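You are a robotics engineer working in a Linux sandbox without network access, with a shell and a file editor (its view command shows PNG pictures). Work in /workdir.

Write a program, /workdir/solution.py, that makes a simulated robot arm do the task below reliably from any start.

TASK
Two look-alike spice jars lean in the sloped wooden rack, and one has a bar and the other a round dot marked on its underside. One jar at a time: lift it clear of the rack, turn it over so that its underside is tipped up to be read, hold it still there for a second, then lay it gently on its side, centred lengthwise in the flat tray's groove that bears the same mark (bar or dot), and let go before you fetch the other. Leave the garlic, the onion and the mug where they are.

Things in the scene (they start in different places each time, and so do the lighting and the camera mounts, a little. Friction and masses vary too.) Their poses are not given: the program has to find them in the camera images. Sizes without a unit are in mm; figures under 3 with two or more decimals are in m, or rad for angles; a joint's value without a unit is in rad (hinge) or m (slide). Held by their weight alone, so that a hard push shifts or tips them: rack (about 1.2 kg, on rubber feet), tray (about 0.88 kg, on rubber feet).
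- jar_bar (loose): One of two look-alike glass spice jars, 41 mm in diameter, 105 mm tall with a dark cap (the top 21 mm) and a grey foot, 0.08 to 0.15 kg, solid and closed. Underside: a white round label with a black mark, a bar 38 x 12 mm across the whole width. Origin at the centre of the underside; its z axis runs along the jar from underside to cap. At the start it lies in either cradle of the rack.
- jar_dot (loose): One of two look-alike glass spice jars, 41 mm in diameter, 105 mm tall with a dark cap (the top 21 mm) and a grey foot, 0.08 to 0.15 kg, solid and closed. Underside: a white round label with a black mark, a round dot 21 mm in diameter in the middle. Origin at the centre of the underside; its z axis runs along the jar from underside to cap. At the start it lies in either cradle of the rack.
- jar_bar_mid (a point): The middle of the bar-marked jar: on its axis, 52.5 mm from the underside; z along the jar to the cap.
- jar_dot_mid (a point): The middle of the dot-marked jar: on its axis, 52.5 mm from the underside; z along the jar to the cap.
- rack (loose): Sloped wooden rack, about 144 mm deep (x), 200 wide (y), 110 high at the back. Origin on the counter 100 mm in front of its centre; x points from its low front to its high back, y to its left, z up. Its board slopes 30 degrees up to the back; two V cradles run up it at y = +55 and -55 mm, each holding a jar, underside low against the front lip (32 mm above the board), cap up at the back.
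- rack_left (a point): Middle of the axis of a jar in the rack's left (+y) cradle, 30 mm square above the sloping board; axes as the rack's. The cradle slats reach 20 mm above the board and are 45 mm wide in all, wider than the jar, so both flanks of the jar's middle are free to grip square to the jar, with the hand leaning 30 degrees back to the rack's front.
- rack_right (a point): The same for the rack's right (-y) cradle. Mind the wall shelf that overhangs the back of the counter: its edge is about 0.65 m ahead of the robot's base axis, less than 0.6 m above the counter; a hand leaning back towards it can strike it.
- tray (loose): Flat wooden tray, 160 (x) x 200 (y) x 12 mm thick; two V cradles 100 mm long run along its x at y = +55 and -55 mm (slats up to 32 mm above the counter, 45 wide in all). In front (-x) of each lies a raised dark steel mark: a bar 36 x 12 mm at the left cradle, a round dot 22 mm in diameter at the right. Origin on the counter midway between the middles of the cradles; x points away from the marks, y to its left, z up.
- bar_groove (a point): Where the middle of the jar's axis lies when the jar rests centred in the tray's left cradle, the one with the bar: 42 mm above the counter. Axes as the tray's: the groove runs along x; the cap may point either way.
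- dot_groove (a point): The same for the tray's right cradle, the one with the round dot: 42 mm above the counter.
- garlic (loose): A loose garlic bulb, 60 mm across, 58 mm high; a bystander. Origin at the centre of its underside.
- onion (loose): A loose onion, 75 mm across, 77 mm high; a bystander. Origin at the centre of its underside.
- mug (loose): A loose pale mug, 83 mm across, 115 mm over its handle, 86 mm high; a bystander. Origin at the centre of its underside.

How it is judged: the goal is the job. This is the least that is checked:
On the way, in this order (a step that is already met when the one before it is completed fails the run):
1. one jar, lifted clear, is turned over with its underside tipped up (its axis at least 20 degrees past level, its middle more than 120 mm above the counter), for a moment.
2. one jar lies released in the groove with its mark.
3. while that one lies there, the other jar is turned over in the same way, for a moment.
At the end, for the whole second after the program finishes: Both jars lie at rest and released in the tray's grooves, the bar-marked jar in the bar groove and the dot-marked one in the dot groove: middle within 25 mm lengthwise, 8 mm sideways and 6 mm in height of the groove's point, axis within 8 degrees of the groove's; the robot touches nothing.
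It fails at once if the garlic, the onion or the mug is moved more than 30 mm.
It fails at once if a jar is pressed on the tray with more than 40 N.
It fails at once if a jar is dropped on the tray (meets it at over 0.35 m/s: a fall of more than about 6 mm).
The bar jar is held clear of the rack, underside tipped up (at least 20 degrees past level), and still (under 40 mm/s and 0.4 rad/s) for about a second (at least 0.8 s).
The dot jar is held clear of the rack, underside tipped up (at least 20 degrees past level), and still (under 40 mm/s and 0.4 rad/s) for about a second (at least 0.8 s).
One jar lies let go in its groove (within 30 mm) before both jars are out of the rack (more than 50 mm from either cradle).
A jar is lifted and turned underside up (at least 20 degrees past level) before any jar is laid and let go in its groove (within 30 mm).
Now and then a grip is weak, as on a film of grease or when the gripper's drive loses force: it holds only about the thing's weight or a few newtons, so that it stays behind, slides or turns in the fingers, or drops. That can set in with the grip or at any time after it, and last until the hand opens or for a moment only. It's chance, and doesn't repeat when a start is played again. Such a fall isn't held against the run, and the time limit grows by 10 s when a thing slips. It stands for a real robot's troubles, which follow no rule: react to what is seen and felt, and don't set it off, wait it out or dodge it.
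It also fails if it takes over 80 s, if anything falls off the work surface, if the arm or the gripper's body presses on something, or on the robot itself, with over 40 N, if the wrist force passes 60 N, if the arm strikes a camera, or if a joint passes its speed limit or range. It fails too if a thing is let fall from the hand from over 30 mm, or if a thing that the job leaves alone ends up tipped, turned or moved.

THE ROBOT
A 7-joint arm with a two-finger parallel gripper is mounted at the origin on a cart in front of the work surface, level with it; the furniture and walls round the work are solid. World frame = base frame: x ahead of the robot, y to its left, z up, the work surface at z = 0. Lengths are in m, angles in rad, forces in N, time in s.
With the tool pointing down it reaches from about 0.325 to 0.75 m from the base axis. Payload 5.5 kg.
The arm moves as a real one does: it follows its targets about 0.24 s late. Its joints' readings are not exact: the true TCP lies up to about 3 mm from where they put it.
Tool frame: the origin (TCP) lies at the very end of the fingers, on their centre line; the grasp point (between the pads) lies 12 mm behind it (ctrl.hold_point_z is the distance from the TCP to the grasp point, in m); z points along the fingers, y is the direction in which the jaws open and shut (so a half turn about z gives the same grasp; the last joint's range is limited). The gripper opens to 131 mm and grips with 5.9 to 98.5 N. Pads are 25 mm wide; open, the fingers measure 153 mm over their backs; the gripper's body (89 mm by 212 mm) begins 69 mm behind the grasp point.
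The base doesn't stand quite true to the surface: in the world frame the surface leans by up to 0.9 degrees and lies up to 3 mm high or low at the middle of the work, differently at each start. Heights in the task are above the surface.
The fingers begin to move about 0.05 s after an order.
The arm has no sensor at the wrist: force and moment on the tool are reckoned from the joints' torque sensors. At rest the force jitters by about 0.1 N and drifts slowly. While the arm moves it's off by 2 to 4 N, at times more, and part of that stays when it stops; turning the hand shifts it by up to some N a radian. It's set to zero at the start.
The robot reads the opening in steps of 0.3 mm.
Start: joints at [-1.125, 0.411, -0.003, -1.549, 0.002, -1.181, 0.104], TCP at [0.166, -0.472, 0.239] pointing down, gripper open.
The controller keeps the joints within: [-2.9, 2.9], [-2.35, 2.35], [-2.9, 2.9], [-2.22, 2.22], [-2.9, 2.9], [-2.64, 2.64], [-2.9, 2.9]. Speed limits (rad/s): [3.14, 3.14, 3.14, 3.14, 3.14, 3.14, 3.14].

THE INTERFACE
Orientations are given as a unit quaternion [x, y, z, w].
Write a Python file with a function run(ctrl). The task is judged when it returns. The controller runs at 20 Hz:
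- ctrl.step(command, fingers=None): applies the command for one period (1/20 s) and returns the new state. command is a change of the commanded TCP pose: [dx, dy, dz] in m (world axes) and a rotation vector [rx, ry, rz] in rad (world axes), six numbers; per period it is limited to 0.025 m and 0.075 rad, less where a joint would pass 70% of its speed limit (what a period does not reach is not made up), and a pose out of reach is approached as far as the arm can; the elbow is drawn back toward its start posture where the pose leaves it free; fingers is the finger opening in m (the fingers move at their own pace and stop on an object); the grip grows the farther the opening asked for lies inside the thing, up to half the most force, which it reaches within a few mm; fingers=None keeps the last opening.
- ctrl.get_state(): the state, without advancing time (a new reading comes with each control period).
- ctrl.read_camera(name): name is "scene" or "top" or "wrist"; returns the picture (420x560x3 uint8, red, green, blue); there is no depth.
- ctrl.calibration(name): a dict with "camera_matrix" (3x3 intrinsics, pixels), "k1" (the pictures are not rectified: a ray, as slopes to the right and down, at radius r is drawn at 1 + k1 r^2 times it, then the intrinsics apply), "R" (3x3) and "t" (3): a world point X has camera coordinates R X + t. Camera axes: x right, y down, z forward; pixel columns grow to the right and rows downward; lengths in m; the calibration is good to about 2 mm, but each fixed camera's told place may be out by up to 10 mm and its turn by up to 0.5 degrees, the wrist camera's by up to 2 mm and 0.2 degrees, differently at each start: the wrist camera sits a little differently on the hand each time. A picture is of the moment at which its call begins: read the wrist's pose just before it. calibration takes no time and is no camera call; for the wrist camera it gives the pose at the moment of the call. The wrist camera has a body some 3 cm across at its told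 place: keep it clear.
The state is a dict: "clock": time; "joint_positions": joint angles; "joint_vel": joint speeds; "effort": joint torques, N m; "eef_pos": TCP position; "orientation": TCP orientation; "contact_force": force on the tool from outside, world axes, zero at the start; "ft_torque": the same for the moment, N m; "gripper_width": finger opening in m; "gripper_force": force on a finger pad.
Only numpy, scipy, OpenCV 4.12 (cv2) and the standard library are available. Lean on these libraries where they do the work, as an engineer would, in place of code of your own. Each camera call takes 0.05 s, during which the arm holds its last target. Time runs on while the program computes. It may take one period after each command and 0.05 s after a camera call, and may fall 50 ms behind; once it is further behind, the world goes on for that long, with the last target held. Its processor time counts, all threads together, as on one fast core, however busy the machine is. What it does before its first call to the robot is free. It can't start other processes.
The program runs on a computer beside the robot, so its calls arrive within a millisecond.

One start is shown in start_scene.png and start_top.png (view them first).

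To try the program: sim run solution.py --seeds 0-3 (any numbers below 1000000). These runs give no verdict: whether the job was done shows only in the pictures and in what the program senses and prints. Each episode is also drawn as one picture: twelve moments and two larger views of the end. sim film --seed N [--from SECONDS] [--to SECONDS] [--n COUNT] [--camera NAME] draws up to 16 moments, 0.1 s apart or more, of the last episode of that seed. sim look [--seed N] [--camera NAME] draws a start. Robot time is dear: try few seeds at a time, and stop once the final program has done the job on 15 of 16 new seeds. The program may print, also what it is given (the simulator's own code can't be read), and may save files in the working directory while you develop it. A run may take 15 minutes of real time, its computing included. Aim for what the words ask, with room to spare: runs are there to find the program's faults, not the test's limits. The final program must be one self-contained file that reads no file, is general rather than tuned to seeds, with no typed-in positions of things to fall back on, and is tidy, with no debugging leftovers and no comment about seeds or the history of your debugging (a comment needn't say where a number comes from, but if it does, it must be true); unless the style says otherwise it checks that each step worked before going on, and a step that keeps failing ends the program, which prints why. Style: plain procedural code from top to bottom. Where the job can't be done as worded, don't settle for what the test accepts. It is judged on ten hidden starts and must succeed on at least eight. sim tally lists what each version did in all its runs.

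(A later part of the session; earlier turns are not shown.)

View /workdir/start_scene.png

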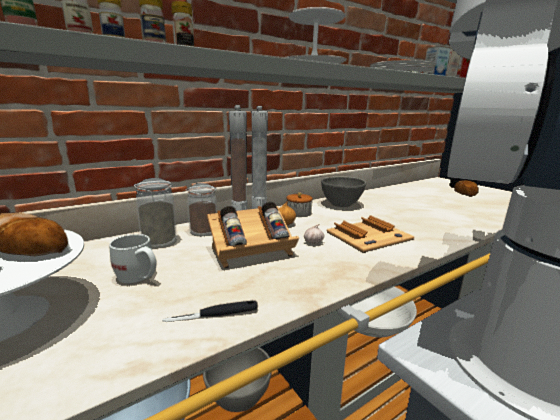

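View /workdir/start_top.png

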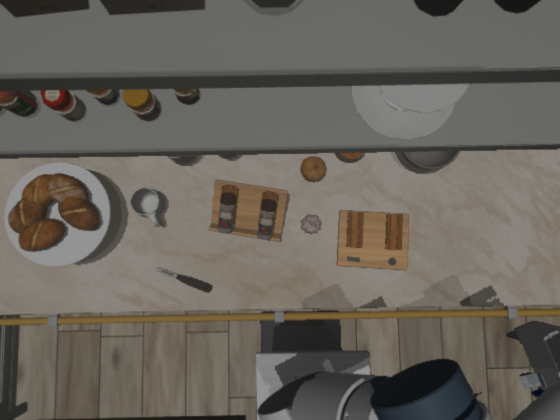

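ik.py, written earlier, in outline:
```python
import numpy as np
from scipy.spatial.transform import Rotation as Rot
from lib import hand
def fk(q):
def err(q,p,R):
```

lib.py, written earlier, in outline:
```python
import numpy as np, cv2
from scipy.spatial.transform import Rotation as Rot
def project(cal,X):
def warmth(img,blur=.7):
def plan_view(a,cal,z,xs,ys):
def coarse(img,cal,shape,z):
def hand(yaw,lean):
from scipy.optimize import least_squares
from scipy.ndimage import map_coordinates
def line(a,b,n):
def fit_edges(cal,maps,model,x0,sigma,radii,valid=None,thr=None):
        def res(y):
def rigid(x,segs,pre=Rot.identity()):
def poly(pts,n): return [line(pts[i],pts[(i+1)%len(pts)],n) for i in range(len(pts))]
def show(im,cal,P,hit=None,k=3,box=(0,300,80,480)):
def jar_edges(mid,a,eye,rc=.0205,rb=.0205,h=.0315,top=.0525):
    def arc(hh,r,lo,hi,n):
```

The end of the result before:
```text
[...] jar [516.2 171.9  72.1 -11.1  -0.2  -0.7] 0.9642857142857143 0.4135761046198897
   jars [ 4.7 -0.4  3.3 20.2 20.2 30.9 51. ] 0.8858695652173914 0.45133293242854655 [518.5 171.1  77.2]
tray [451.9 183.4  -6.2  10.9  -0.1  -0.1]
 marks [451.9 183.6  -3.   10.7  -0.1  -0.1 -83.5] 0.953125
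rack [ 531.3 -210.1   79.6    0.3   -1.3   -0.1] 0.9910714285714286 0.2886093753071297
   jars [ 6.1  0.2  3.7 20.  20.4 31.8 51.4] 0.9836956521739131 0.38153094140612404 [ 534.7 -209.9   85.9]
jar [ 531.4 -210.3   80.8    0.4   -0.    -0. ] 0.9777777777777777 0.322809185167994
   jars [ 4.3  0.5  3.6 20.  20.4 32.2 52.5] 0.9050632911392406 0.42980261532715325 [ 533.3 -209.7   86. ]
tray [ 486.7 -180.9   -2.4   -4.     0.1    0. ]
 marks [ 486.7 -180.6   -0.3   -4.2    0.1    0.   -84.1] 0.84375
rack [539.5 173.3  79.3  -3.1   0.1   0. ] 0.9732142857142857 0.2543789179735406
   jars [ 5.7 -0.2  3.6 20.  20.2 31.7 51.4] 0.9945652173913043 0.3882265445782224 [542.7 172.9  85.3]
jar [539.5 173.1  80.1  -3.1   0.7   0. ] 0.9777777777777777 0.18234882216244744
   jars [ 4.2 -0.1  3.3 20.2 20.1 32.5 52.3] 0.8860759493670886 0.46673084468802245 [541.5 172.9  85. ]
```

```bash
cd /workdir; cat > solution.py <<'E'
import cv2
import numpy as np
from scipy.ndimage import map_coordinates
from scipy.optimize import least_squares
from scipy.spatial.transform import Rotation as Rot

DT = 0.05
RADIUS, HALF, CAP = 0.0205, 0.0525, 0.021
SLOPE = np.radians(30)
SIDE = 0.055
GROOVE_HEIGHT = 0.042
GRIP_LEAN = np.radians(18)
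GRIP_DEPTH = 0.005
OPEN, SHUT = 0.075, 0.025
UP = np.array([0, 0, 1.0])

TRAY_PLAN = [(-0.025, 0, 0.16, 0.2, 1), (0, SIDE, 0.1, 0.045, 1.6), (0, -SIDE, 0.1, 0.045, 1.6),
             (-0.084, SIDE, 0.012, 0.036, 0), (-0.084, -SIDE, 0.02, 0.02, 0)]
RACK_PLAN = [(0.02, 0, 0.144, 0.2, 1), (0.01, SIDE, 0.11, 0.041, 0.1), (0.01, -SIDE, 0.11, 0.041, 0.1)]


def frame(yaw, pitch):
    cy, sy, cp, sp = np.cos(yaw), np.sin(yaw), np.cos(pitch), np.sin(pitch)
    return np.array([[cy * cp, -sy, -cy * sp], [sy * cp, cy, -sy * sp], [sp, 0, cp]])


def hand_frame(pose):
    return frame(*pose[3:]) * [1, -1, -1]


def hand_pose(point, in_tool, yaw, lean):
    pose = np.r_[point, yaw, lean]
    pose[:3] -= hand_frame(pose) @ in_tool
    return pose


def raised(pose, height):
    return pose + [0, 0, height, 0, 0]


def snap(ctrl, name):
    view = dict(ctrl.calibration(name))
    view["eye"] = -view["R"].T @ view["t"]
    state = ctrl.get_state()
    view["tcp"], view["tool"] = state["eef_pos"], Rot.from_quat(state["orientation"]).as_matrix()
    view["rgb"] = ctrl.read_camera(name)
    smooth = cv2.GaussianBlur(view["rgb"].astype(np.float32), (0, 0), 0.7) + 4
    view["grey"] = cv2.transform(smooth, np.full((1, 3), 1 / 3))
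    view["warm"] = np.log((smooth[..., 0] + smooth[..., 1]) / (2 * smooth[..., 2]))
    return view


def project(view, points):
    c = points @ view["R"].T + view["t"]
    s = c[..., :2] / np.maximum(c[..., 2:], 1e-3)
    s = s * (1 + view["k1"] * (s ** 2).sum(-1, keepdims=True))
    K = view["camera_matrix"]
    return s * [K[0, 0], K[1, 1]] + K[:2, 2]


def sample(view, key, points):
    uv = project(view, points).astype(np.float32)
    return cv2.remap(view[key], uv[..., 0], uv[..., 1], cv2.INTER_LINEAR, borderMode=cv2.BORDER_REPLICATE)


def find_board(view, plan, height, name):
    step, half = 0.004, 32
    xs, ys = np.arange(0.22, 0.8, step), np.arange(-0.55, 0.55, step)
    warm = sample(view, "warm", np.stack(np.meshgrid(xs, ys, [height], indexing="ij"), -1)[:, :, 0])
    warm = np.clip(warm - np.median(warm), 0, 0.7)
    x, y = np.mgrid[-half:half + 1, -half:half + 1] * step
    found = []
    for yaw in np.radians(np.arange(-30, 31, 3)):
        u, v = x * np.cos(yaw) + y * np.sin(yaw), y * np.cos(yaw) - x * np.sin(yaw)
        template = np.zeros(x.shape, np.float32)
        for cx, cy, lx, ly, value in plan:
            template[(abs(u - cx) < lx / 2) & (abs(v - cy) < ly / 2)] = value
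        _, score, _, (j, i) = cv2.minMaxLoc(cv2.matchTemplate(warm, template, cv2.TM_CCOEFF_NORMED))
        found.append((score, xs[i + half], ys[j + half], yaw))
    score, x, y, yaw = max(found)
    if score < 0.5:
        raise RuntimeError(f"the {name} is not to be seen from above")
    return np.array([x, y, height, yaw, 0])


WOOD, DARK, GLASS = 0, 1, 2


def line(a, b, n, kind):
    a, b = np.array(a), np.array(b)
    return a + np.linspace(0.06, 0.94, n)[:, None] * (b - a), np.tile(b - a, (n, 1)), np.full(n, kind)


def join(edges):
    return [np.concatenate(part) for part in zip(*edges)]


def placed(pose, edges):
    points, tangents, kinds = edges
    R = frame(*pose[3:])
    return points @ R.T + pose[:3], tangents @ R.T, kinds


def tray_edges():
    z = 0.0095
    corners = [(0.055, 0.1, z), (-0.105, 0.1, z), (-0.105, -0.1, z), (0.055, -0.1, z)]
    return join([line(corners[i - 1], corners[i], 25, WOOD) for i in range(4)])


def rack_edges():
    back, lip, board, top = 0.075, -0.057, -0.0335, -0.0015
    return join([line((back, -0.1, board - 0.01), (back, 0.1, board - 0.01), 30, WOOD),
                 line((back, 0.1, board), (lip, 0.1, board), 25, WOOD),
                 line((lip, 0.1, board), (lip, 0.1, top), 6, WOOD),
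                 line((lip - 0.008, 0.03, top), (lip - 0.008, -0.03, top), 14, WOOD),
                 line((lip, -0.1, top), (lip, -0.1, board), 6, WOOD),
                 line((lip, -0.1, board), (back, -0.1, board), 25, WOOD)])


def jar_edges(mid, axis, eye):
    along = (eye - mid) @ axis
    front = eye - mid - along * axis
    distance = np.linalg.norm(front)
    front /= distance
    flank = np.cross(axis, front)
    limb = np.arccos(RADIUS / max(distance, 0.03))

    def ring(h, start, stop, kind):
        t = np.linspace(start, stop, 16)[:, None]
        return (mid + h * axis + RADIUS * (np.cos(t) * front + np.sin(t) * flank),
                np.sign(stop - start) * (np.cos(t) * flank - np.sin(t) * front), np.full(16, kind))

    left, right = (mid + RADIUS * (np.cos(limb) * front + s * np.sin(limb) * flank) for s in (1, -1))
    near, far, neck = limb - 0.25, limb + 0.25, HALF - CAP
    return join([ring(HALF, near, -near, DARK) if along < HALF else ring(HALF, far, 2 * np.pi - far, DARK),
                 ring(neck, -near, near, DARK),
                 line(left + neck * axis, left + HALF * axis, 8, DARK),
                 line(right + HALF * axis, right + neck * axis, 8, DARK),
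                 line(left - 0.05 * axis, left + 0.022 * axis, 16, GLASS),
                 line(right + 0.022 * axis, right - 0.05 * axis, 16, GLASS),
                 ring(-HALF, -near, near, GLASS) if along > -HALF else ring(-HALF, -far, far - 2 * np.pi, GLASS)])


def fit_edges(view, model, guess, spread, reaches):
    maps = np.stack([20 * view["warm"], -view["grey"] / 6, -20 * view["warm"]])
    guess, spread = np.array(guess), np.array(spread)
    y = np.zeros(len(guess))
    for reach in reaches:
        points, tangents, kinds = model(guess + y * spread)
        uv = project(view, points)
        normal = (project(view, points + 1e-4 * tangents) - uv)[:, ::-1] * [-1, 1]
        normal /= np.linalg.norm(normal, axis=1, keepdims=True) + 1e-12
        s = np.arange(-reach - 1, reach + 1.1, 0.5)
        q = uv[:, None] + s[:, None] * normal[:, None]
        profile = map_coordinates(maps, [kinds[:, None] + 0 * s, q[..., 1], q[..., 0]], order=1, mode="nearest")
        drop, s = profile[:, :-4] - profile[:, 4:], s[2:-2]
        k = np.clip(np.argmax(drop * (1 - 0.5 * (s / reach) ** 2), axis=1), 1, len(s) - 2)
        a, b, c = (drop[np.arange(len(k)), k + i] for i in (-1, 0, 1))
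        offset = s[k] + 0.5 * np.clip(0.5 * (a - c) / np.minimum(a - 2 * b + c, -1e-6), -1, 1)
        hits = uv + offset[:, None] * normal
        seen = (uv > 2).all(1) & (uv < [557, 290]).all(1)
        used = seen & (b > 1)

        def misfit(y):
            return np.r_[((project(view, model(guess + y * spread)[0]) - hits) * normal).sum(1)[used], y]

        fit = least_squares(misfit, y, loss="soft_l1" if reach > 4 else "cauchy",
                            f_scale=max(0.7, reach / 8), max_nfev=6)
        y = fit.x
    return guess + y * spread, (abs(fit.fun[:-len(y)]) < 1.5).sum() / max(seen.sum(), 20)


def step_to(ctrl, arm, pose):
    turn = Rot.from_matrix(hand_frame(pose) @ hand_frame(arm["pose"]).T).as_rotvec()
    state = ctrl.step(np.r_[pose[:3] - arm["pose"][:3], turn], arm["fingers"])
    arm["pose"] = pose
    return state


def wait(ctrl, arm, seconds):
    return [step_to(ctrl, arm, arm["pose"]) for _ in range(round(seconds / DT))]


def move(ctrl, arm, goal, speed=0.25, turn_speed=0.8):
    start = arm["pose"]
    change = goal - start
    seconds = 1.5 * max(np.linalg.norm(change[:3]) / speed, np.linalg.norm(change[3:]) / turn_speed, 0.2)
    for t in np.linspace(0, 1, int(seconds / DT) + 2)[1:]:
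        step_to(ctrl, arm, start + t * t * (3 - 2 * t) * change)


def settle(ctrl, arm, tolerance=0.002):
    for _ in range(3):
        state = wait(ctrl, arm, 0.55)[-1]
        shift = arm["pose"][:3] - state["eef_pos"]
        turn = (Rot.from_matrix(hand_frame(arm["pose"])) * Rot.from_quat(state["orientation"]).inv()).as_rotvec()
        print("   settle", round(state["clock"], 2), np.round(shift * 1e3, 1), np.round(np.degrees(turn), 1), np.round(state["joint_positions"], 2))
        if np.linalg.norm(shift) < tolerance and np.linalg.norm(turn) < 0.015:
            return
        ctrl.step(np.r_[shift, turn], arm["fingers"])


def run(ctrl):
    state = ctrl.get_state()
    x_axis = Rot.from_quat(state["orientation"]).apply([1, 0, 0])
    arm = {"pose": np.r_[state["eef_pos"], np.arctan2(x_axis[1], x_axis[0]), np.arcsin(x_axis[2])], "fingers": None}
    top = snap(ctrl, "top")
    tray = find_board(top, TRAY_PLAN, 0.015, "tray") * [1, 1, 0, 1, 1]
    rack = find_board(top, RACK_PLAN, 0.08, "rack") + [0, 0, 0, 0, SLOPE]
    for name in (["tray", "rack"] if tray[1] < rack[1] else ["rack", "tray"]):
        if name == "tray":
            move(ctrl, arm, hand_pose(tray[:3], [0.055, 0.02, 0.18], tray[3], 0), 0.35, 1.1)
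            settle(ctrl, arm)
            edges = tray_edges()
            tray, q = fit_edges(snap(ctrl, "wrist"), lambda p: placed(p, edges), tray, [0.02, 0.02, 0.01, 0.1, 0.005], [25, 8, 3, 2])
            print("tray", tray.round(4), q)
        else:
            move(ctrl, arm, hand_pose(rack[:3], [0.03, 0.02, 0.12], rack[3], 0.05), 0.35, 1.1)
            settle(ctrl, arm)
            edges = rack_edges()
            view = snap(ctrl, "wrist")
            rack, q = fit_edges(view, lambda p: placed(p, edges), rack, [0.02, 0.02, 0.01, 0.1, 0.003], [25, 10, 4, 2])
            print("rack", rack.round(4), q)

            def pair(p):
                R = frame(*p[3:])
                return join([jar_edges(p[:3] + s * R[:, 1], R[:, 0], view["eye"]) for s in (SIDE, -SIDE)])
            rack, q = fit_edges(view, pair, rack, [0.004, 0.004, 0.004, 0.01, 0.003], [5, 2])
            print("jars", rack.round(4), q)
    for s in (SIDE, -SIDE):
        mid = rack[:3] + s * frame(*rack[3:])[:, 1]
        held = np.array([0, 0, -GRIP_DEPTH])
        grasp = hand_pose(mid, held, rack[3], GRIP_LEAN)
        arm["fingers"] = OPEN
        move(ctrl, arm, raised(grasp, 0.08) - [0, 0, 0, 0, 0.12], 0.35)
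        move(ctrl, arm, grasp, 0.12)
        settle(ctrl, arm, 0.0015)
        snap(ctrl, "wrist")
        arm["fingers"] = SHUT
        wait(ctrl, arm, 0.9)
        snap(ctrl, "wrist")
        move(ctrl, arm, raised(grasp, 0.03), 0.1)
        move(ctrl, arm, raised(grasp, 0.085) - [0, 0, 0, 0, 0.25], 0.15)
        snap(ctrl, "wrist")
        d = SLOPE - GRIP_LEAN
        move(ctrl, arm, hand_pose([0.41, 0.14, 0.155], held, np.radians(-80), np.radians(-33) - d), 0.25, 1.0)
        wait(ctrl, arm, 1.0)
        snap(ctrl, "wrist"), snap(ctrl, "scene"), snap(ctrl, "top")
        wait(ctrl, arm, 0.7)
        lay = hand_pose(tray[:3] + frame(tray[3], 0) @ [0, s, GROOVE_HEIGHT], held, tray[3], -d)
        move(ctrl, arm, raised(lay, 0.1), 0.25, 1.0)
        move(ctrl, arm, raised(lay, 0.012), 0.15)
        settle(ctrl, arm)
        snap(ctrl, "wrist")
        forces = []
        for i in range(34):
            state = step_to(ctrl, arm, raised(arm["pose"], -0.0006))
            forces.append(state["contact_force"][2])
            print("    ", round((state["eef_pos"][2] - lay[2]) * 1e3, 1), round(forces[-1], 1), end=";")
            if i > 10 and forces[-1] - np.median(forces[4:10]) > 5:
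                break
        step_to(ctrl, arm, raised(arm["pose"], state["eef_pos"][2] - arm["pose"][2]))
        wait(ctrl, arm, 0.3)
        snap(ctrl, "wrist")
        arm["fingers"] = OPEN
        wait(ctrl, arm, 0.6)
        move(ctrl, arm, raised(lay, 0.12) * [1, 1, 1, 1, 0] - [0.03, 0, 0, 0, 0], 0.2)
        wait(ctrl, arm, 0.3)
        snap(ctrl, "wrist")
E
cat > dev.py <<'E'
import pickle,time,traceback,numpy as np
S={}
exec(compile(open('/workdir/solution.py').read(),'solution.py','exec'),S)
class Rec:
    def __init__(s,c): s.c=c; s.log=[]; s.pics=[]; s.hold_point_z=c.hold_point_z
    def get_state(s): return s.c.get_state()
    def calibration(s,n): return s.c.calibration(n)
    def read_camera(s,n):
        st=s.c.get_state(); cal=s.c.calibration(n); im=s.c.read_camera(n); s.pics.append((n,im,cal,st)); return im
    def step(s,cmd,fingers=None):
        st=s.c.step(cmd,fingers); s.log.append((np.array(cmd),fingers,st)); return st
def run(ctrl):
    r=Rec(ctrl)
    try: S['run'](r)
    except Exception: print(traceback.format_exc())
    f='d/r_%d.pkl'%(time.time()*1e3%1e8); pickle.dump((r.log,r.pics),open(f,'wb')); print(f)
E
cat > sheet.py <<'E'
import pickle,sys,cv2,numpy as np,glob,os
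f=sys.argv[1] if len(sys.argv)>1 else max(glob.glob('d/r_*'),key=os.path.getmtime)
log,pics=pickle.load(open(f,'rb'))
t0,t1=(float(sys.argv[2]),float(sys.argv[3])) if len(sys.argv)>3 else (0,999)
ims=[]
for n,im,cal,st in pics:
    if not t0<=st['clock']<=t1: continue
    o=im[:300 if n=='wrist' else 420,:,::-1].copy()
    o=o[:,80:480] if n=='wrist' else o[60:360,80:480]
    o=o.copy(); cv2.putText(o,'%s %.1f w%.1f'%(n,st['clock'],st['gripper_width']*1e3),(3,14),0,.5,(0,255,0)); ims.append(o)
while len(ims)%5: ims.append(ims[0]*0)
cv2.imwrite('m.png',np.vstack([np.hstack(ims[i:i+5]) for i in range(0,len(ims),5)]))
E
sim run dev.py --seeds 11; python3 sheet.py
```

View /workdir/m.png

```text
seed 11: ran (37.6 s)
  peaks (forces smoothed over 0.04 s; joint_speed as a share of its limit): {'wrist_N': 13.39, 'joint_speed': 0.36}
  printed:
       settle 2.35 [-0.3  5.2 -6. ] [ 0.2  0.8 -0. ] [-0.35  0.23  0.14 -1.97 -0.04 -0.92 -0.02]
       settle 2.95 [-0.9 -0.7 -0. ] [-0.1  0.1  0.1] [-0.29  0.26  0.09 -1.95 -0.03 -0.92 -0.02]
    tray [ 0.4431 -0.1657 -0.0061 -0.1525  0.0007] 1.0
       settle 5.05 [-1.2  0.3 -0.2] [0.  0.1 0.1] [ 0.42  0.39  0.15 -1.71 -0.11 -1.01  0.77]
    rack [ 0.5184  0.1706  0.0774 -0.1912  0.5282] 1.0
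    jars [ 0.5182  0.1709  0.0758 -0.1932  0.5291] 0.9322916666666666
       settle 7.1 [-0.1 -0.3  0.1] [-0.1 -0.   0.1] [ 0.77  0.71 -0.19 -1.83 -0.26 -0.41  1.07]
       settle 16.85 [ 1.3 -0.7  0.2] [-0.1 -0.1 -0. ] [-0.21  0.72  0.11 -1.67 -0.08 -0.96  0.09]
         11.6 -0.9;     11.7 -0.6;     11.7 -0.2;     11.5 -0.5;     11.2 -0.8;     10.7 -0.8;     10.2 -1.2;     9.6 -1.1;     9.1 -1.6;     8.5 -1.3;     7.9 -2.0;     7.4 -2.2;     6.8 -1.9;     6.2 -1.9;     5.6 -2.0;     5.0 -1.8;     4.4 -1.3;     3.8 -1.2;     3.2 -0.8;     2.6 -0.4;     2.0 -0.7;     1.4 3.1;     1.1 4.6;   settle 23.0 [-0.1 -0.6 -0. ] [-0.1  0.   0.1] [ 0.67  0.65 -0.28 -1.98 -0.09 -0.28  0.74]
       settle 32.85 [ 1.  -0.9  0.1] [-0.1 -0.1  0. ] [-0.4   0.76  0.11 -1.61 -0.13 -0.99 -0.08]
         11.5 0.5;     11.5 0.9;     11.6 0.7;     11.5 0.8;     11.1 0.6;     10.7 0.5;     10.2 -0.2;     9.6 -0.5;     9.1 -0.4;     8.5 -0.5;     7.9 -0.3;     7.3 -0.7;     6.8 -0.9;     6.2 -0.5;     5.6 -0.4;     5.0 -0.1;     4.4 -0.2;     3.8 -0.2;     3.2 1.0;     2.6 1.0;     2.0 1.1;     1.5 6.0;d/r_18183020.pkl
seed 11 drawn, picture: /workdir/pics/film_5_11.png
1 run
```

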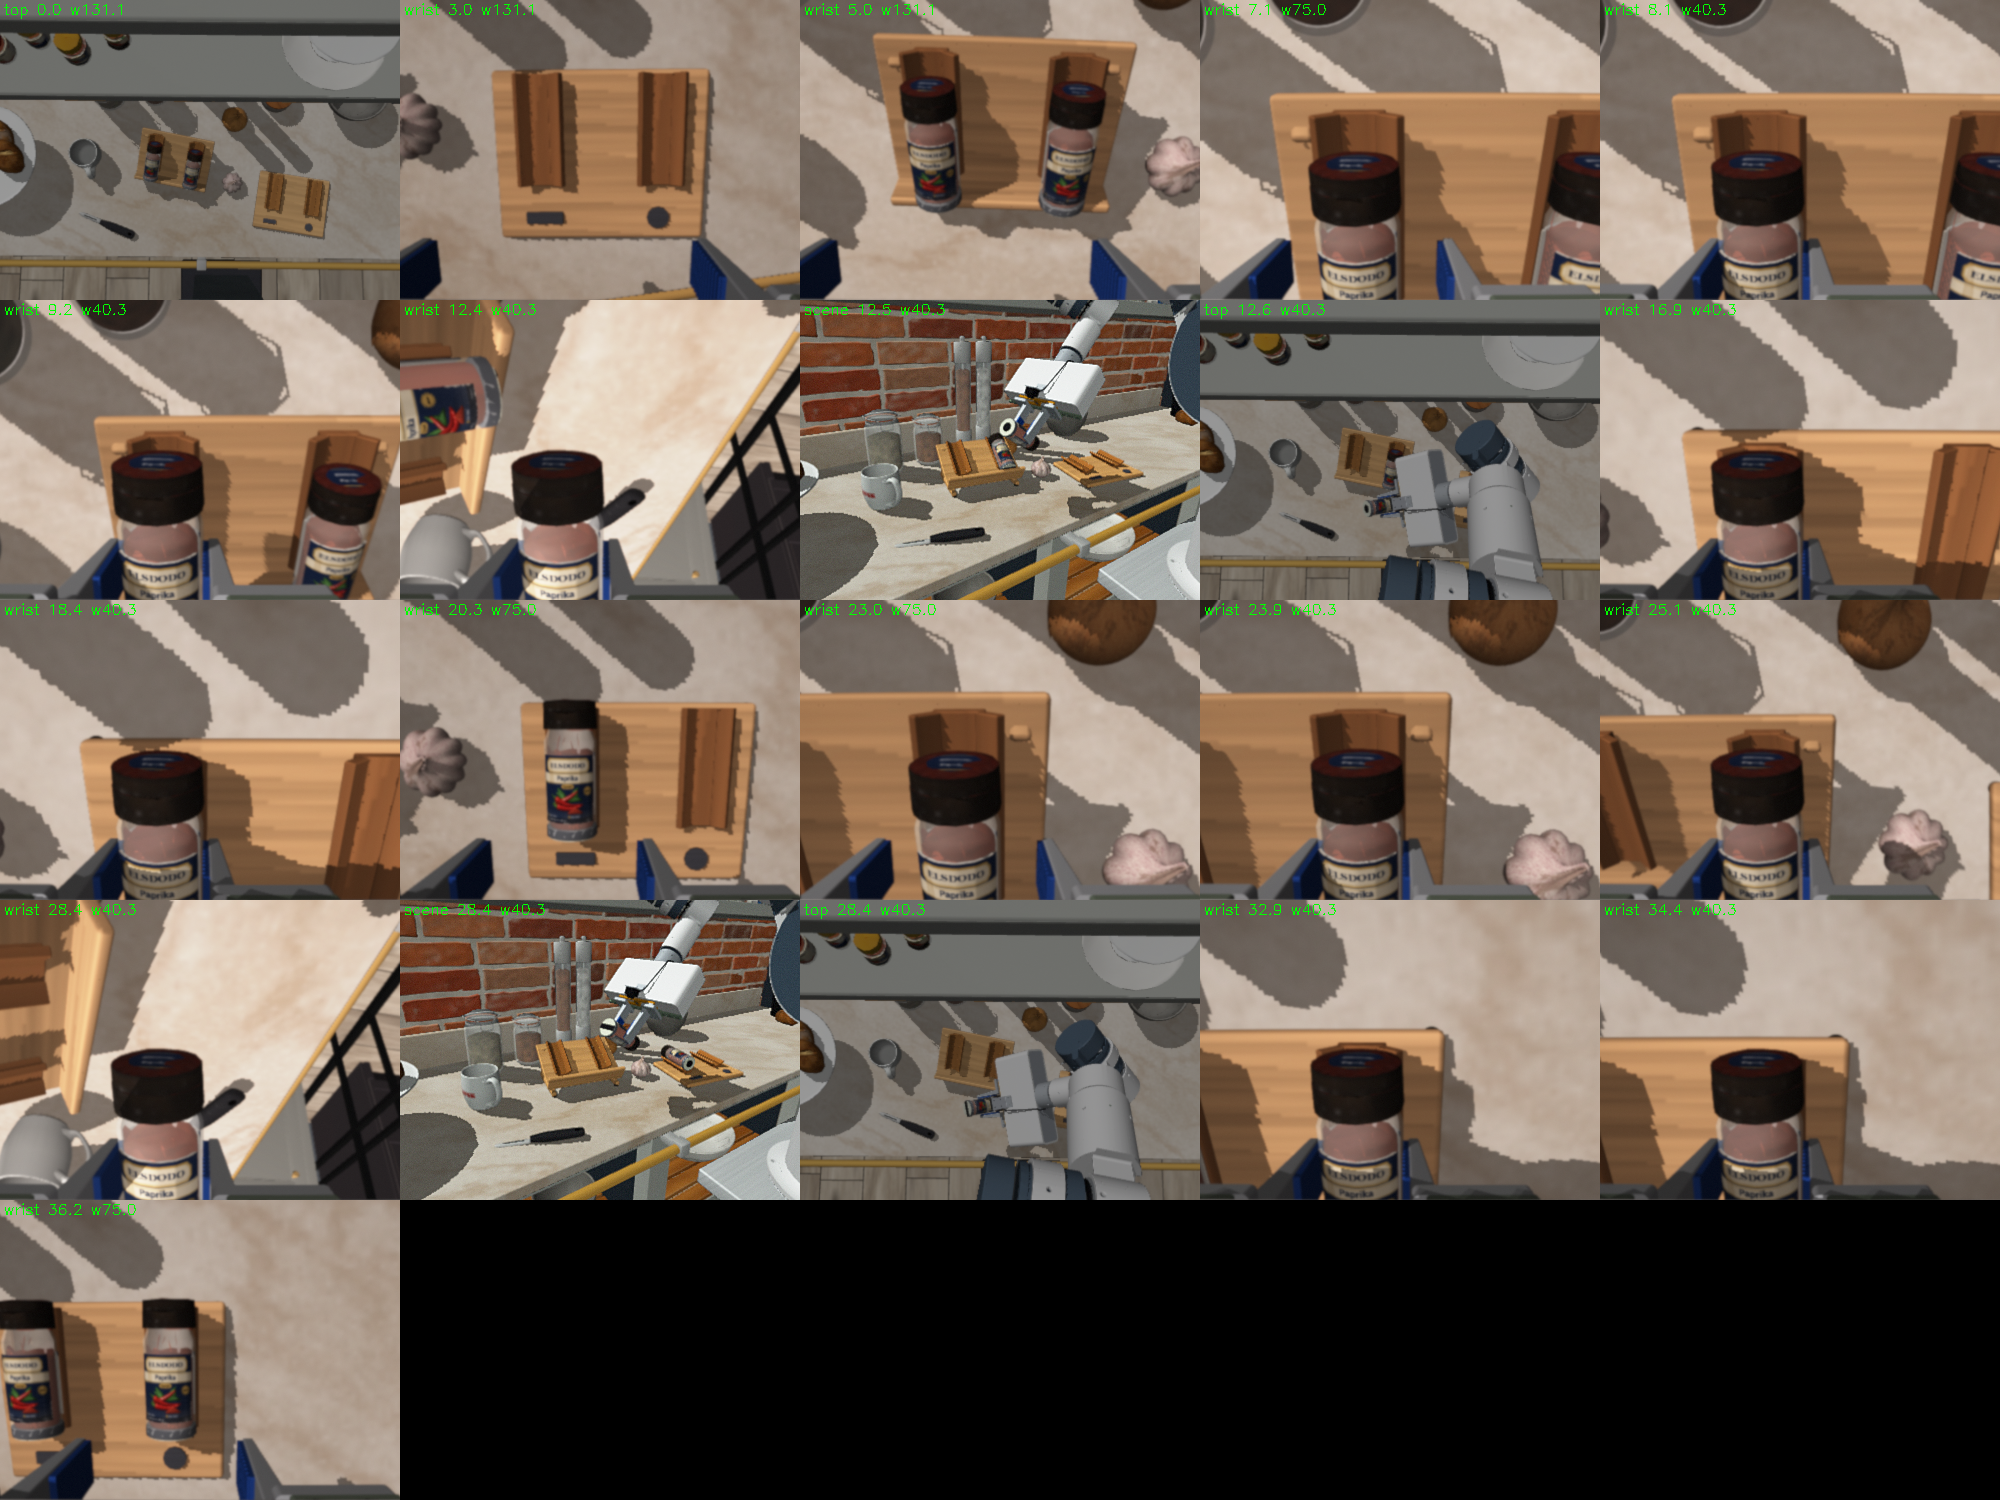

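```bash
cd /workdir; cat > off.py <<'E'
import pickle,sys,cv2,numpy as np,glob,os,time
import solution as S
np.set_printoptions(precision=1,suppress=True,linewidth=160)
class Fake:
    def __init__(s,p): s.p=p
    def calibration(s,n): return s.p[2]
    def get_state(s): return s.p[3]
    def read_camera(s,n): return s.p[1]
def views(f):
    log,pics=pickle.load(open(f,'rb'))
    for p in pics:
        v=S.snap(Fake(p),p[0]); v['name']=p[0]; v['st']=p[3]; yield v
def draw(v,P,k=1):
    o=cv2.resize(v['rgb'][...,::-1],None,fx=k,fy=k)
    for p in S.project(v,P): cv2.circle(o,tuple(((p+.5)*k-.5).round().astype(int)),1,(0,255,0),-1)
    return o
def sheet(ims,n=5,f='m.png'):
    while len(ims)%n: ims.append(ims[0]*0)
    cv2.imwrite(f,np.vstack([np.hstack(ims[i:i+n]) for i in range(0,len(ims),n)]))
E
cat > a.py <<'E'
from off import *
for v in views('d/r_18183020.pkl'):
    if v['name']=='wrist' and v['st']['gripper_width']<.045:
        def m(g):
            P,T,K=S.jar_edges(v['tcp']+v['tool']@g[:3],v['tool']@[np.cos(g[3]),0,-np.sin(g[3])],v['eye']); k=K==S.DARK
            return P[k],T[k],K[k]
        t=time.time();g,q=S.fit_edges(v,m,[0,0,-.005,.21],[.005,.002,.005,.1],[8,3,2]); print(round(v['st']['clock'],1),g*[1e3,1e3,1e3,57.3],q,round(time.time()-t,3),v['st']['gripper_force'])
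E
python3 a.py
python3 - <<'E'
s=open('/workdir/dev.py').read()
s=s.replace("        st=s.c.step(cmd,fingers);","""        t=s.c.get_state()['clock']
        for a,b,w in INJ:
            if a<=t<b and fingers is not None and fingers<.04: fingers=w
        st=s.c.step(cmd,fingers);""").replace("S={}","S={}\nINJ=eval(open('/workdir/inj.txt').read())")
open('/workdir/dev.py','w').write(s)
E
echo "[(12,12.4,.044),(29.9,30.3,.044)]" > inj.txt; sim run dev.py --seeds 11 | grep -v settle | cut -c1-200;  sim film --seed 11 --from 12 --to 15 --n 16 --camera top
```

```text
8.1 [  0.2   1.9 -11.1   9.4] 0.8333333333333334 0.056 49.24972414970398
9.2 [-0.5  0.7 -4.6 11.4] 0.9583333333333334 0.022 49.24983859062195
12.4 [-0.5  0.6 -4.1 11.3] 0.9791666666666666 0.023 49.249902963638306
16.9 [-0.4  0.7 -5.1 11.3] 1.0 0.044 49.249573945999146
18.4 [-0.5  0.7 -5.1 11.1] 1.0 0.052 49.249716997146606
23.9 [ 0.6  1.3 -8.5 10.5] 0.8958333333333334 0.039 49.24997091293335
25.1 [ 0.3  0.7 -5.2 11.5] 0.9583333333333334 0.03 49.249842166900635
28.4 [ 0.2  0.6 -4.7 11.4] 1.0 0.035 49.24965977668762
32.9 [ 0.3  0.7 -5.6 11.3] 1.0 0.038 49.24935042858124
34.4 [  0.7   1.6 -10.4   9.4] 0.9375 0.042 49.25014793872833
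seed 11: ran (37.9 s)
  peaks (forces smoothed over 0.04 s; joint_speed as a share of its limit): {'wrist_N': 15.6, 'joint_speed': 0.36}
  printed:
    tray [ 0.4431 -0.1657 -0.0061 -0.1525  0.0006] 1.0
    rack [ 0.5185  0.1705  0.0774 -0.1914  0.5248] 1.0
    jars [ 0.5182  0.1709  0.0758 -0.1929  0.5279] 0.9270833333333334
         11.5 1.6;     11.5 1.6;     11.6 1.6;     11.5 0.7;     11.1 0.4;     10.7 0.5;     10.2 0.4;     9.6 0.4;     9.1 0.2;     8.5 -0.1;     7.9 0.3;     7.3 0.5;     6.8 0.8;     6.2 0.6;     5
seed 11 drawn, picture: /workdir/pics/film_6_11.png
1 run
picture: /workdir/pics/part_0_11.png
```

View /workdir/pics/part_0_11.png

View /workdir/pics/film_6_11.png

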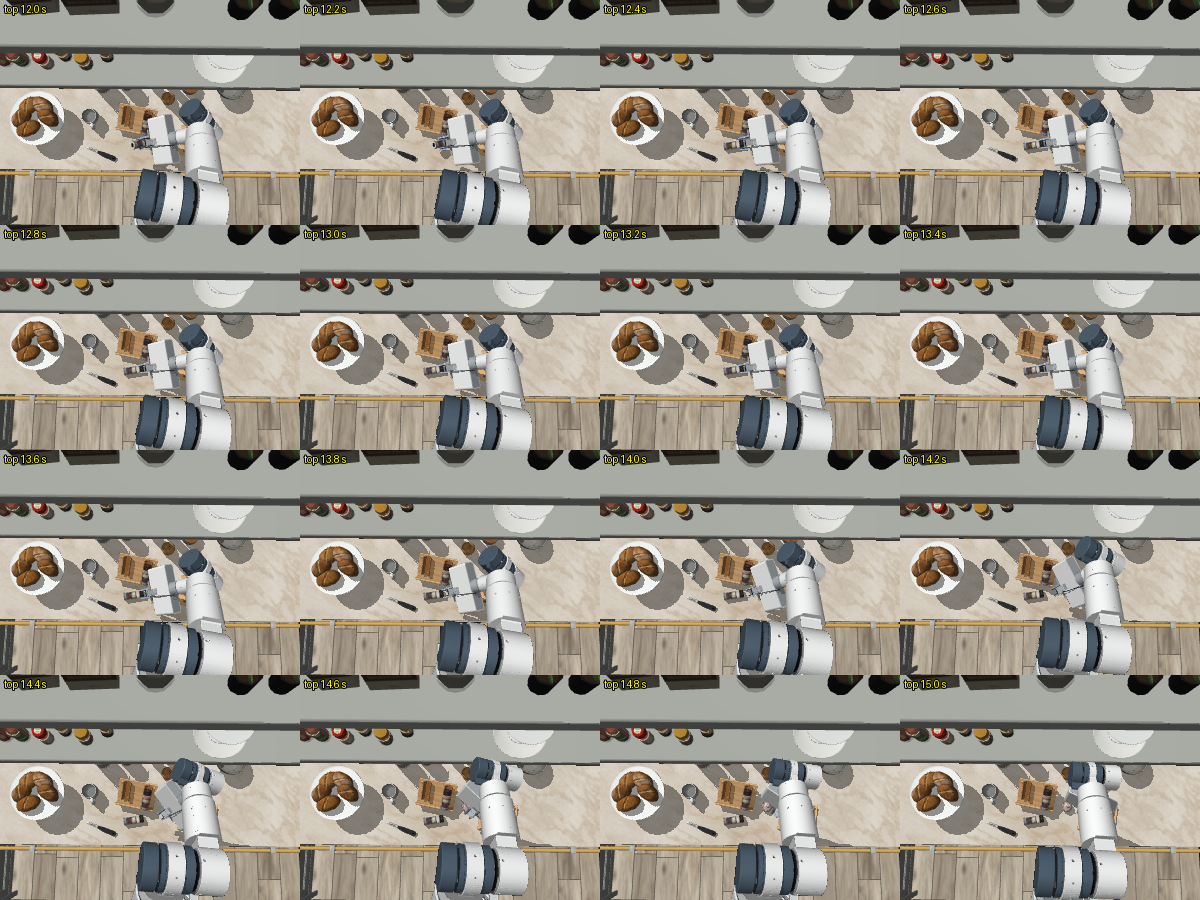

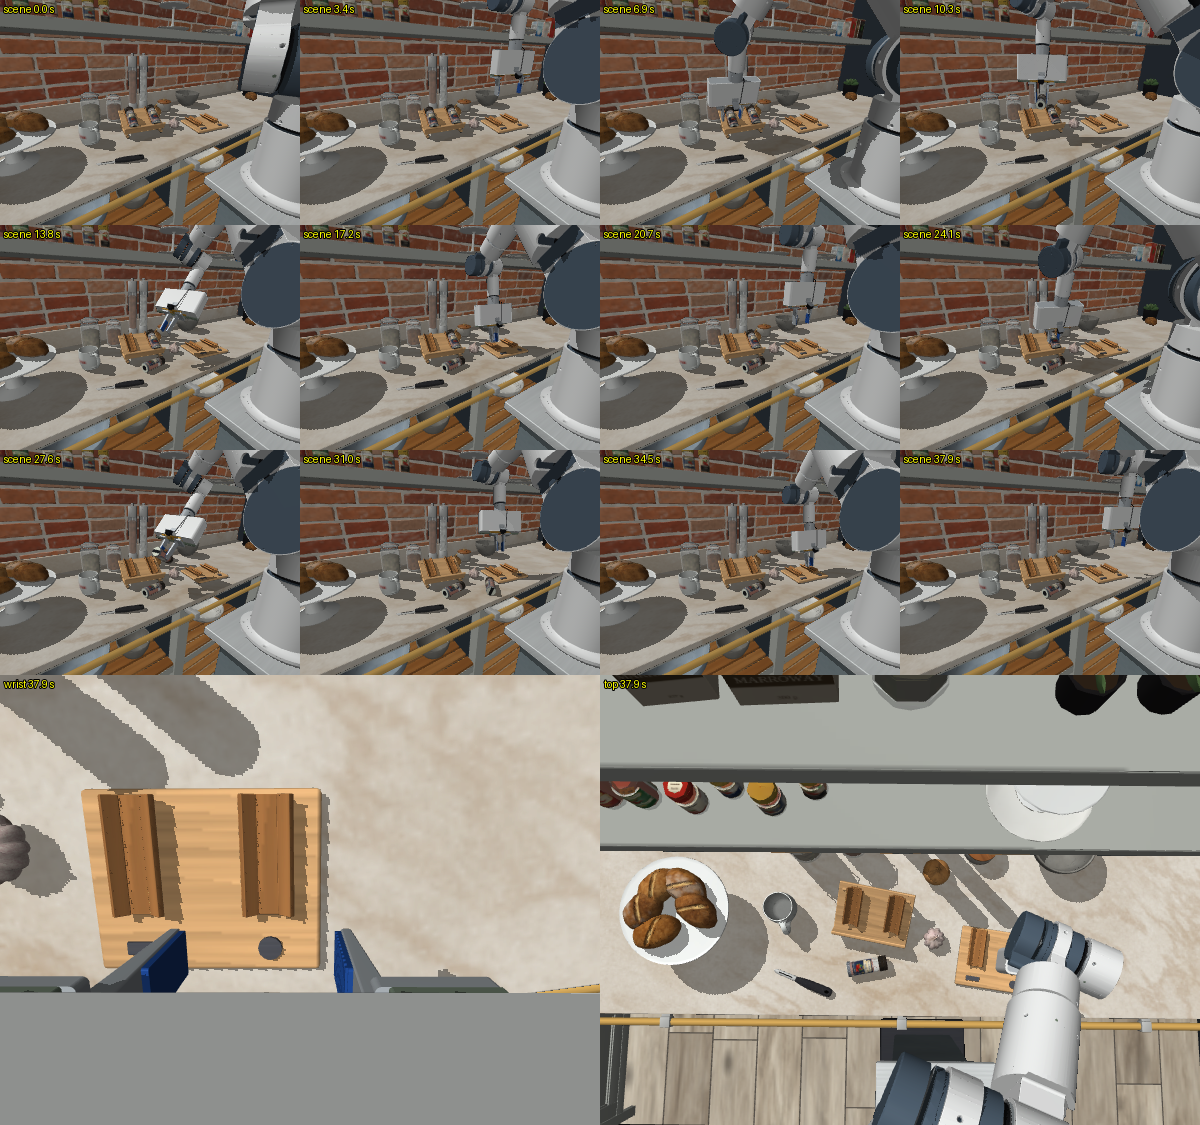

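```bash
cd /workdir; sim film --seed 11 --from 29.9 --to 34 --n 12 --camera scene; cat > clr.py <<'E'
import pickle,sys,glob,os
from ik import *
for f in sys.argv[1:]:
    log,pics=pickle.load(open(f,'rb'))
    F=[fk(s['joint_positions']) for c,g,s in log]; x=np.array([max(k[3][0],k[4][0]) for k in F]); i=x.argmax()
    Q=np.array([s['joint_positions'] for c,g,s in log]); Fo=np.array([np.linalg.norm(s['contact_force']) for c,g,s in log])
    print(f,'wrist x max %.3f'%x[i],'t',round(log[i][2]['clock'],1),F[i][3],F[i][4],'qmax',abs(Q).max(0),'F %.1f'%Fo.max())
E
python3 clr.py d/r_*; python3 -c "
import pickle,cv2,numpy as np,solution as S
log,pics=pickle.load(open('d/r_18183020.pkl','rb'))
n,im,cal,st=[p for p in pics if p[0]=='top'][0]
print([(x,S.project(cal,np.array([x,0,0.])).round()) for x in (.26,.28,.3,.32)], S.project(cal,np.array([.65,0,.46])))
cv2.imwrite('m.png',cv2.resize(np.hstack([im,[p for p in pics if p[0]=='top'][1][1]])[...,::-1],None,fx=1.7,fy=1.7))"
```

View /workdir/pics/part_1_11.png

View /workdir/m.png

```text
picture: /workdir/pics/part_1_11.png
d/r_18183020.pkl wrist x max 0.571 t 14.7 [ 0.57 -0.04  0.5 ] [ 0.56 -0.11  0.48] qmax [1.13 0.79 0.31 1.99 0.74 1.4  1.08] F 13.5
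d/r_18302223.pkl wrist x max 0.571 t 14.7 [ 0.57 -0.04  0.5 ] [ 0.56 -0.11  0.48] qmax [1.13 0.79 0.31 1.99 0.74 1.4  1.07] F 15.8
[(0.26, array([314., 317.])), (0.28, array([314., 309.])), (0.3, array([314., 302.])), (0.32, array([314., 295.]))] [331.88468382 138.00332294]
```

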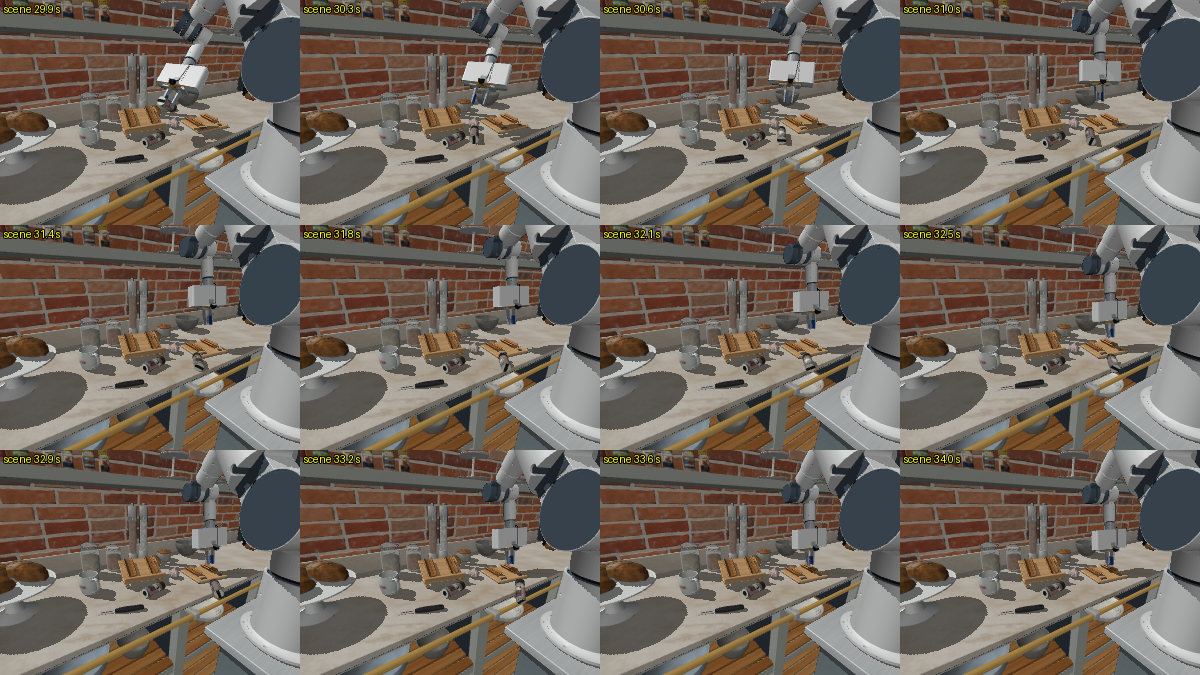

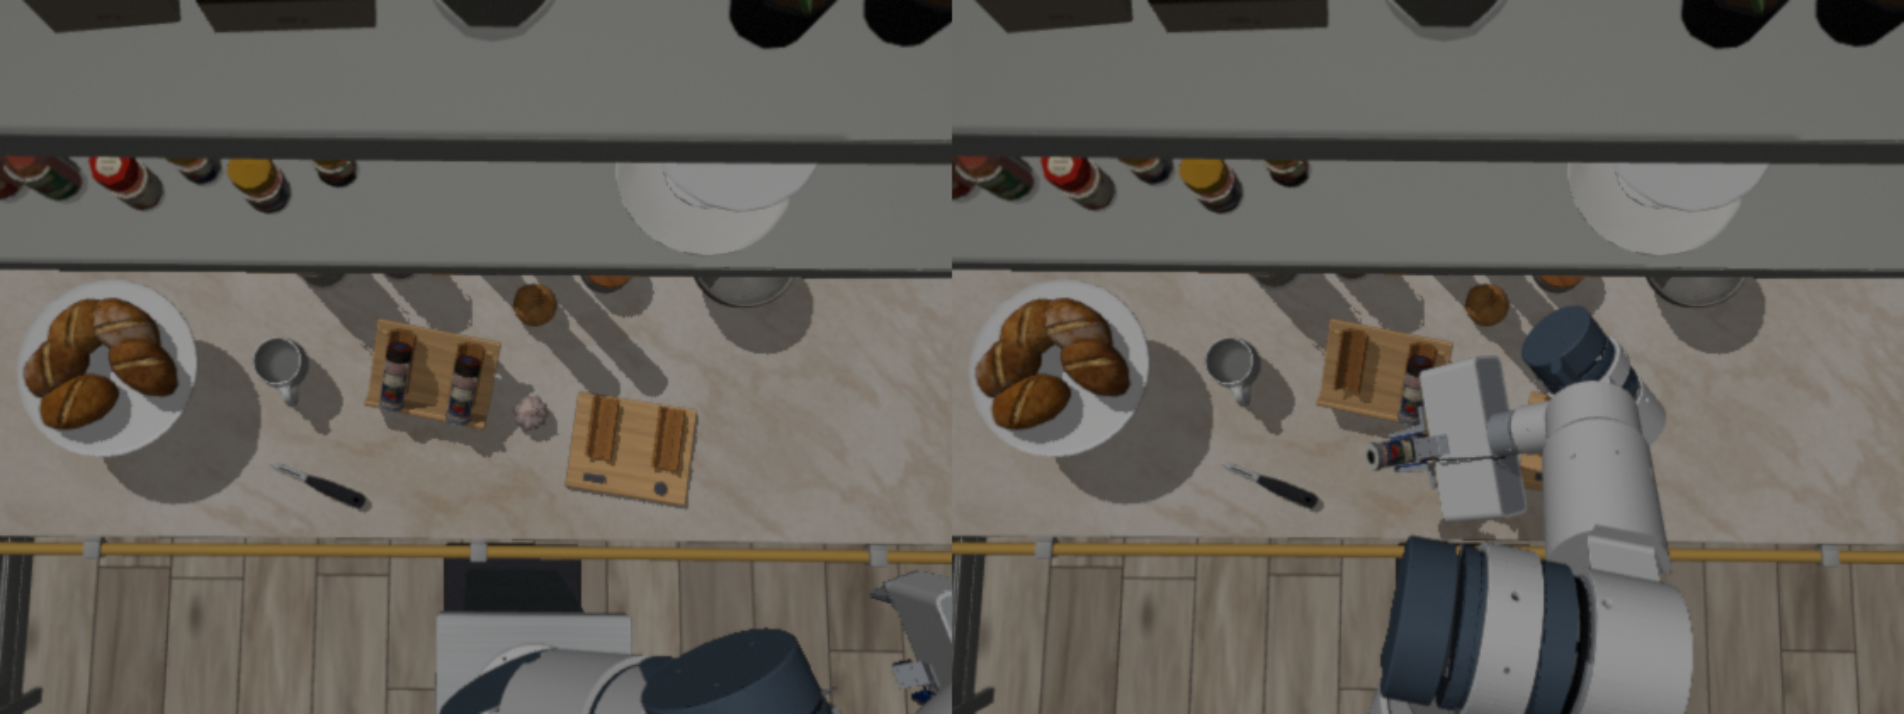

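```bash
cd /workdir; cat > a.py <<'E'
from lib import *
import pickle,glob,os
F=[pickle.load(open(f,'rb'))['pics'] for f in sorted(glob.glob('d/p1_*'),key=os.path.getmtime)]+[pickle.load(open('d/p0.pkl','rb'))]
for P in F:
    im,c=P['top'][:2]; g=im.astype('f4').mean(2); im2,c2=P['scene'][:2]; w=warmth(im2)
    ys=np.linspace(-.05,.25,40)
    def prof(a,c,x,z,ys):
        uv=project(c,np.c_[x+0*ys,ys,z+0*ys]); return np.median(map_coordinates(a,[uv[:,1],uv[:,0]],order=1))
    xs=np.arange(.58,.70,.004)
    print('top  ',' '.join('%d:%d'%(x*1e3,prof(g,c,x,.45,ys)) for x in xs))
    zs=np.arange(.39,.5,.004)
    print('scene',' '.join('%d:%d'%(z*1e3,prof(im2.mean(2),c2,.63,z,ys)) for z in zs))
    print(-c['R'].T@c['t'],-c2['R'].T@c2['t'])
E
python3 a.py; python3 -c "
import pickle,numpy as np
for f in ['d/r_18183020.pkl']:
  log,p=pickle.load(open(f,'rb'))
  for c,g,s in log:
    if np.linalg.norm(s['contact_force'])>6.5: print(round(s['clock'],2),s['contact_force'].round(1),s['gripper_width'])
" | head -60
```

```text
top   580:81 584:81 588:80 592:81 596:81 600:80 604:71 608:41 612:46 616:83 620:103 624:109 628:109 632:109 636:110 640:110 644:110 648:110 652:110 656:110 660:110 664:110 668:110 672:110 676:110 680:110 684:110 688:110 692:110 696:110
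scene 390:58 394:56 398:86 402:116 406:119 410:99 414:63 418:67 422:54 426:53 430:52 434:73 438:102 442:102 446:103 450:102 454:103 458:102 462:102 466:102 470:102 474:103 478:68 482:61 486:61 490:60 494:60 498:59
[0.40359286 0.10475228 1.37672043] [-0.11758093  0.55066588  0.37229062]
top   580:123 584:123 588:124 592:125 596:125 600:124 604:124 608:123 612:115 616:67 620:69 624:85 628:95 632:102 636:103 640:103 644:103 648:103 652:103 656:103 660:103 664:103 668:103 672:103 676:103 680:103 684:103 688:103 692:103 696:103
scene 390:86 394:84 398:85 402:86 406:98 410:157 414:167 418:162 422:101 426:99 430:87 434:85 438:85 442:86 446:83 450:102 454:145 458:146 462:146 466:146 470:146 474:145 478:146 482:146 486:146 490:154 494:107 498:88
[0.43047408 0.11917286 1.40888708] [-0.11678516  0.53581643  0.35153873]
top   580:120 584:121 588:121 592:121 596:120 600:119 604:105 608:92 612:93 616:91 620:102 624:55 628:44 632:63 636:77 640:89 644:89 648:89 652:89 656:89 660:89 664:89 668:89 672:89 676:89 680:89 684:89 688:89 692:89 696:89
scene 390:66 394:64 398:64 402:65 406:64 410:84 414:132 418:130 422:113 426:69 430:74 434:62 438:60 442:60 446:79 450:111 454:112 458:111 462:111 466:112 470:112 474:112 478:111 482:112 486:122 490:71 494:70 498:69
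[0.43401612 0.07812045 1.41432577] [-0.07907831  0.55422227  0.39850186]
top   580:125 584:126 588:126 592:126 596:127 600:124 604:122 608:110 612:92 616:71 620:41 624:50 628:83 632:99 636:104 640:104 644:104 648:104 652:104 656:104 660:104 664:104 668:104 672:104 676:104 680:104 684:104 688:104 692:104 696:104
scene 390:66 394:124 398:125 402:117 406:72 410:70 414:70 418:72 422:72 426:71 430:76 434:104 438:107 442:107 446:107 450:107 454:106 458:106 462:106 466:106 470:114 474:82 478:65 482:65 486:62 490:62 494:61 498:61
[0.45137219 0.10357951 1.38204046] [-0.07952232  0.54386172  0.36956828]
18.1 [3.6 4.5 8.8] 0.04026
18.15 [ 3.2  5.4 10.5] 0.04026
18.2 [ 3.   4.7 11. ] 0.04026
18.25 [2.8 4.5 8.3] 0.04026
18.3 [2.7 3.9 5.4] 0.04026
34.0 [2.9 1.5 6. ] 0.04026
34.05 [2.4 2.2 8.7] 0.04026
34.1 [ 1.8  4.  12.7] 0.04026
34.15 [ 1.9  3.2 11.3] 0.04026
34.2 [1.8 3.1 7.9] 0.04026
34.25 [1.5 2.8 6.5] 0.04026
```

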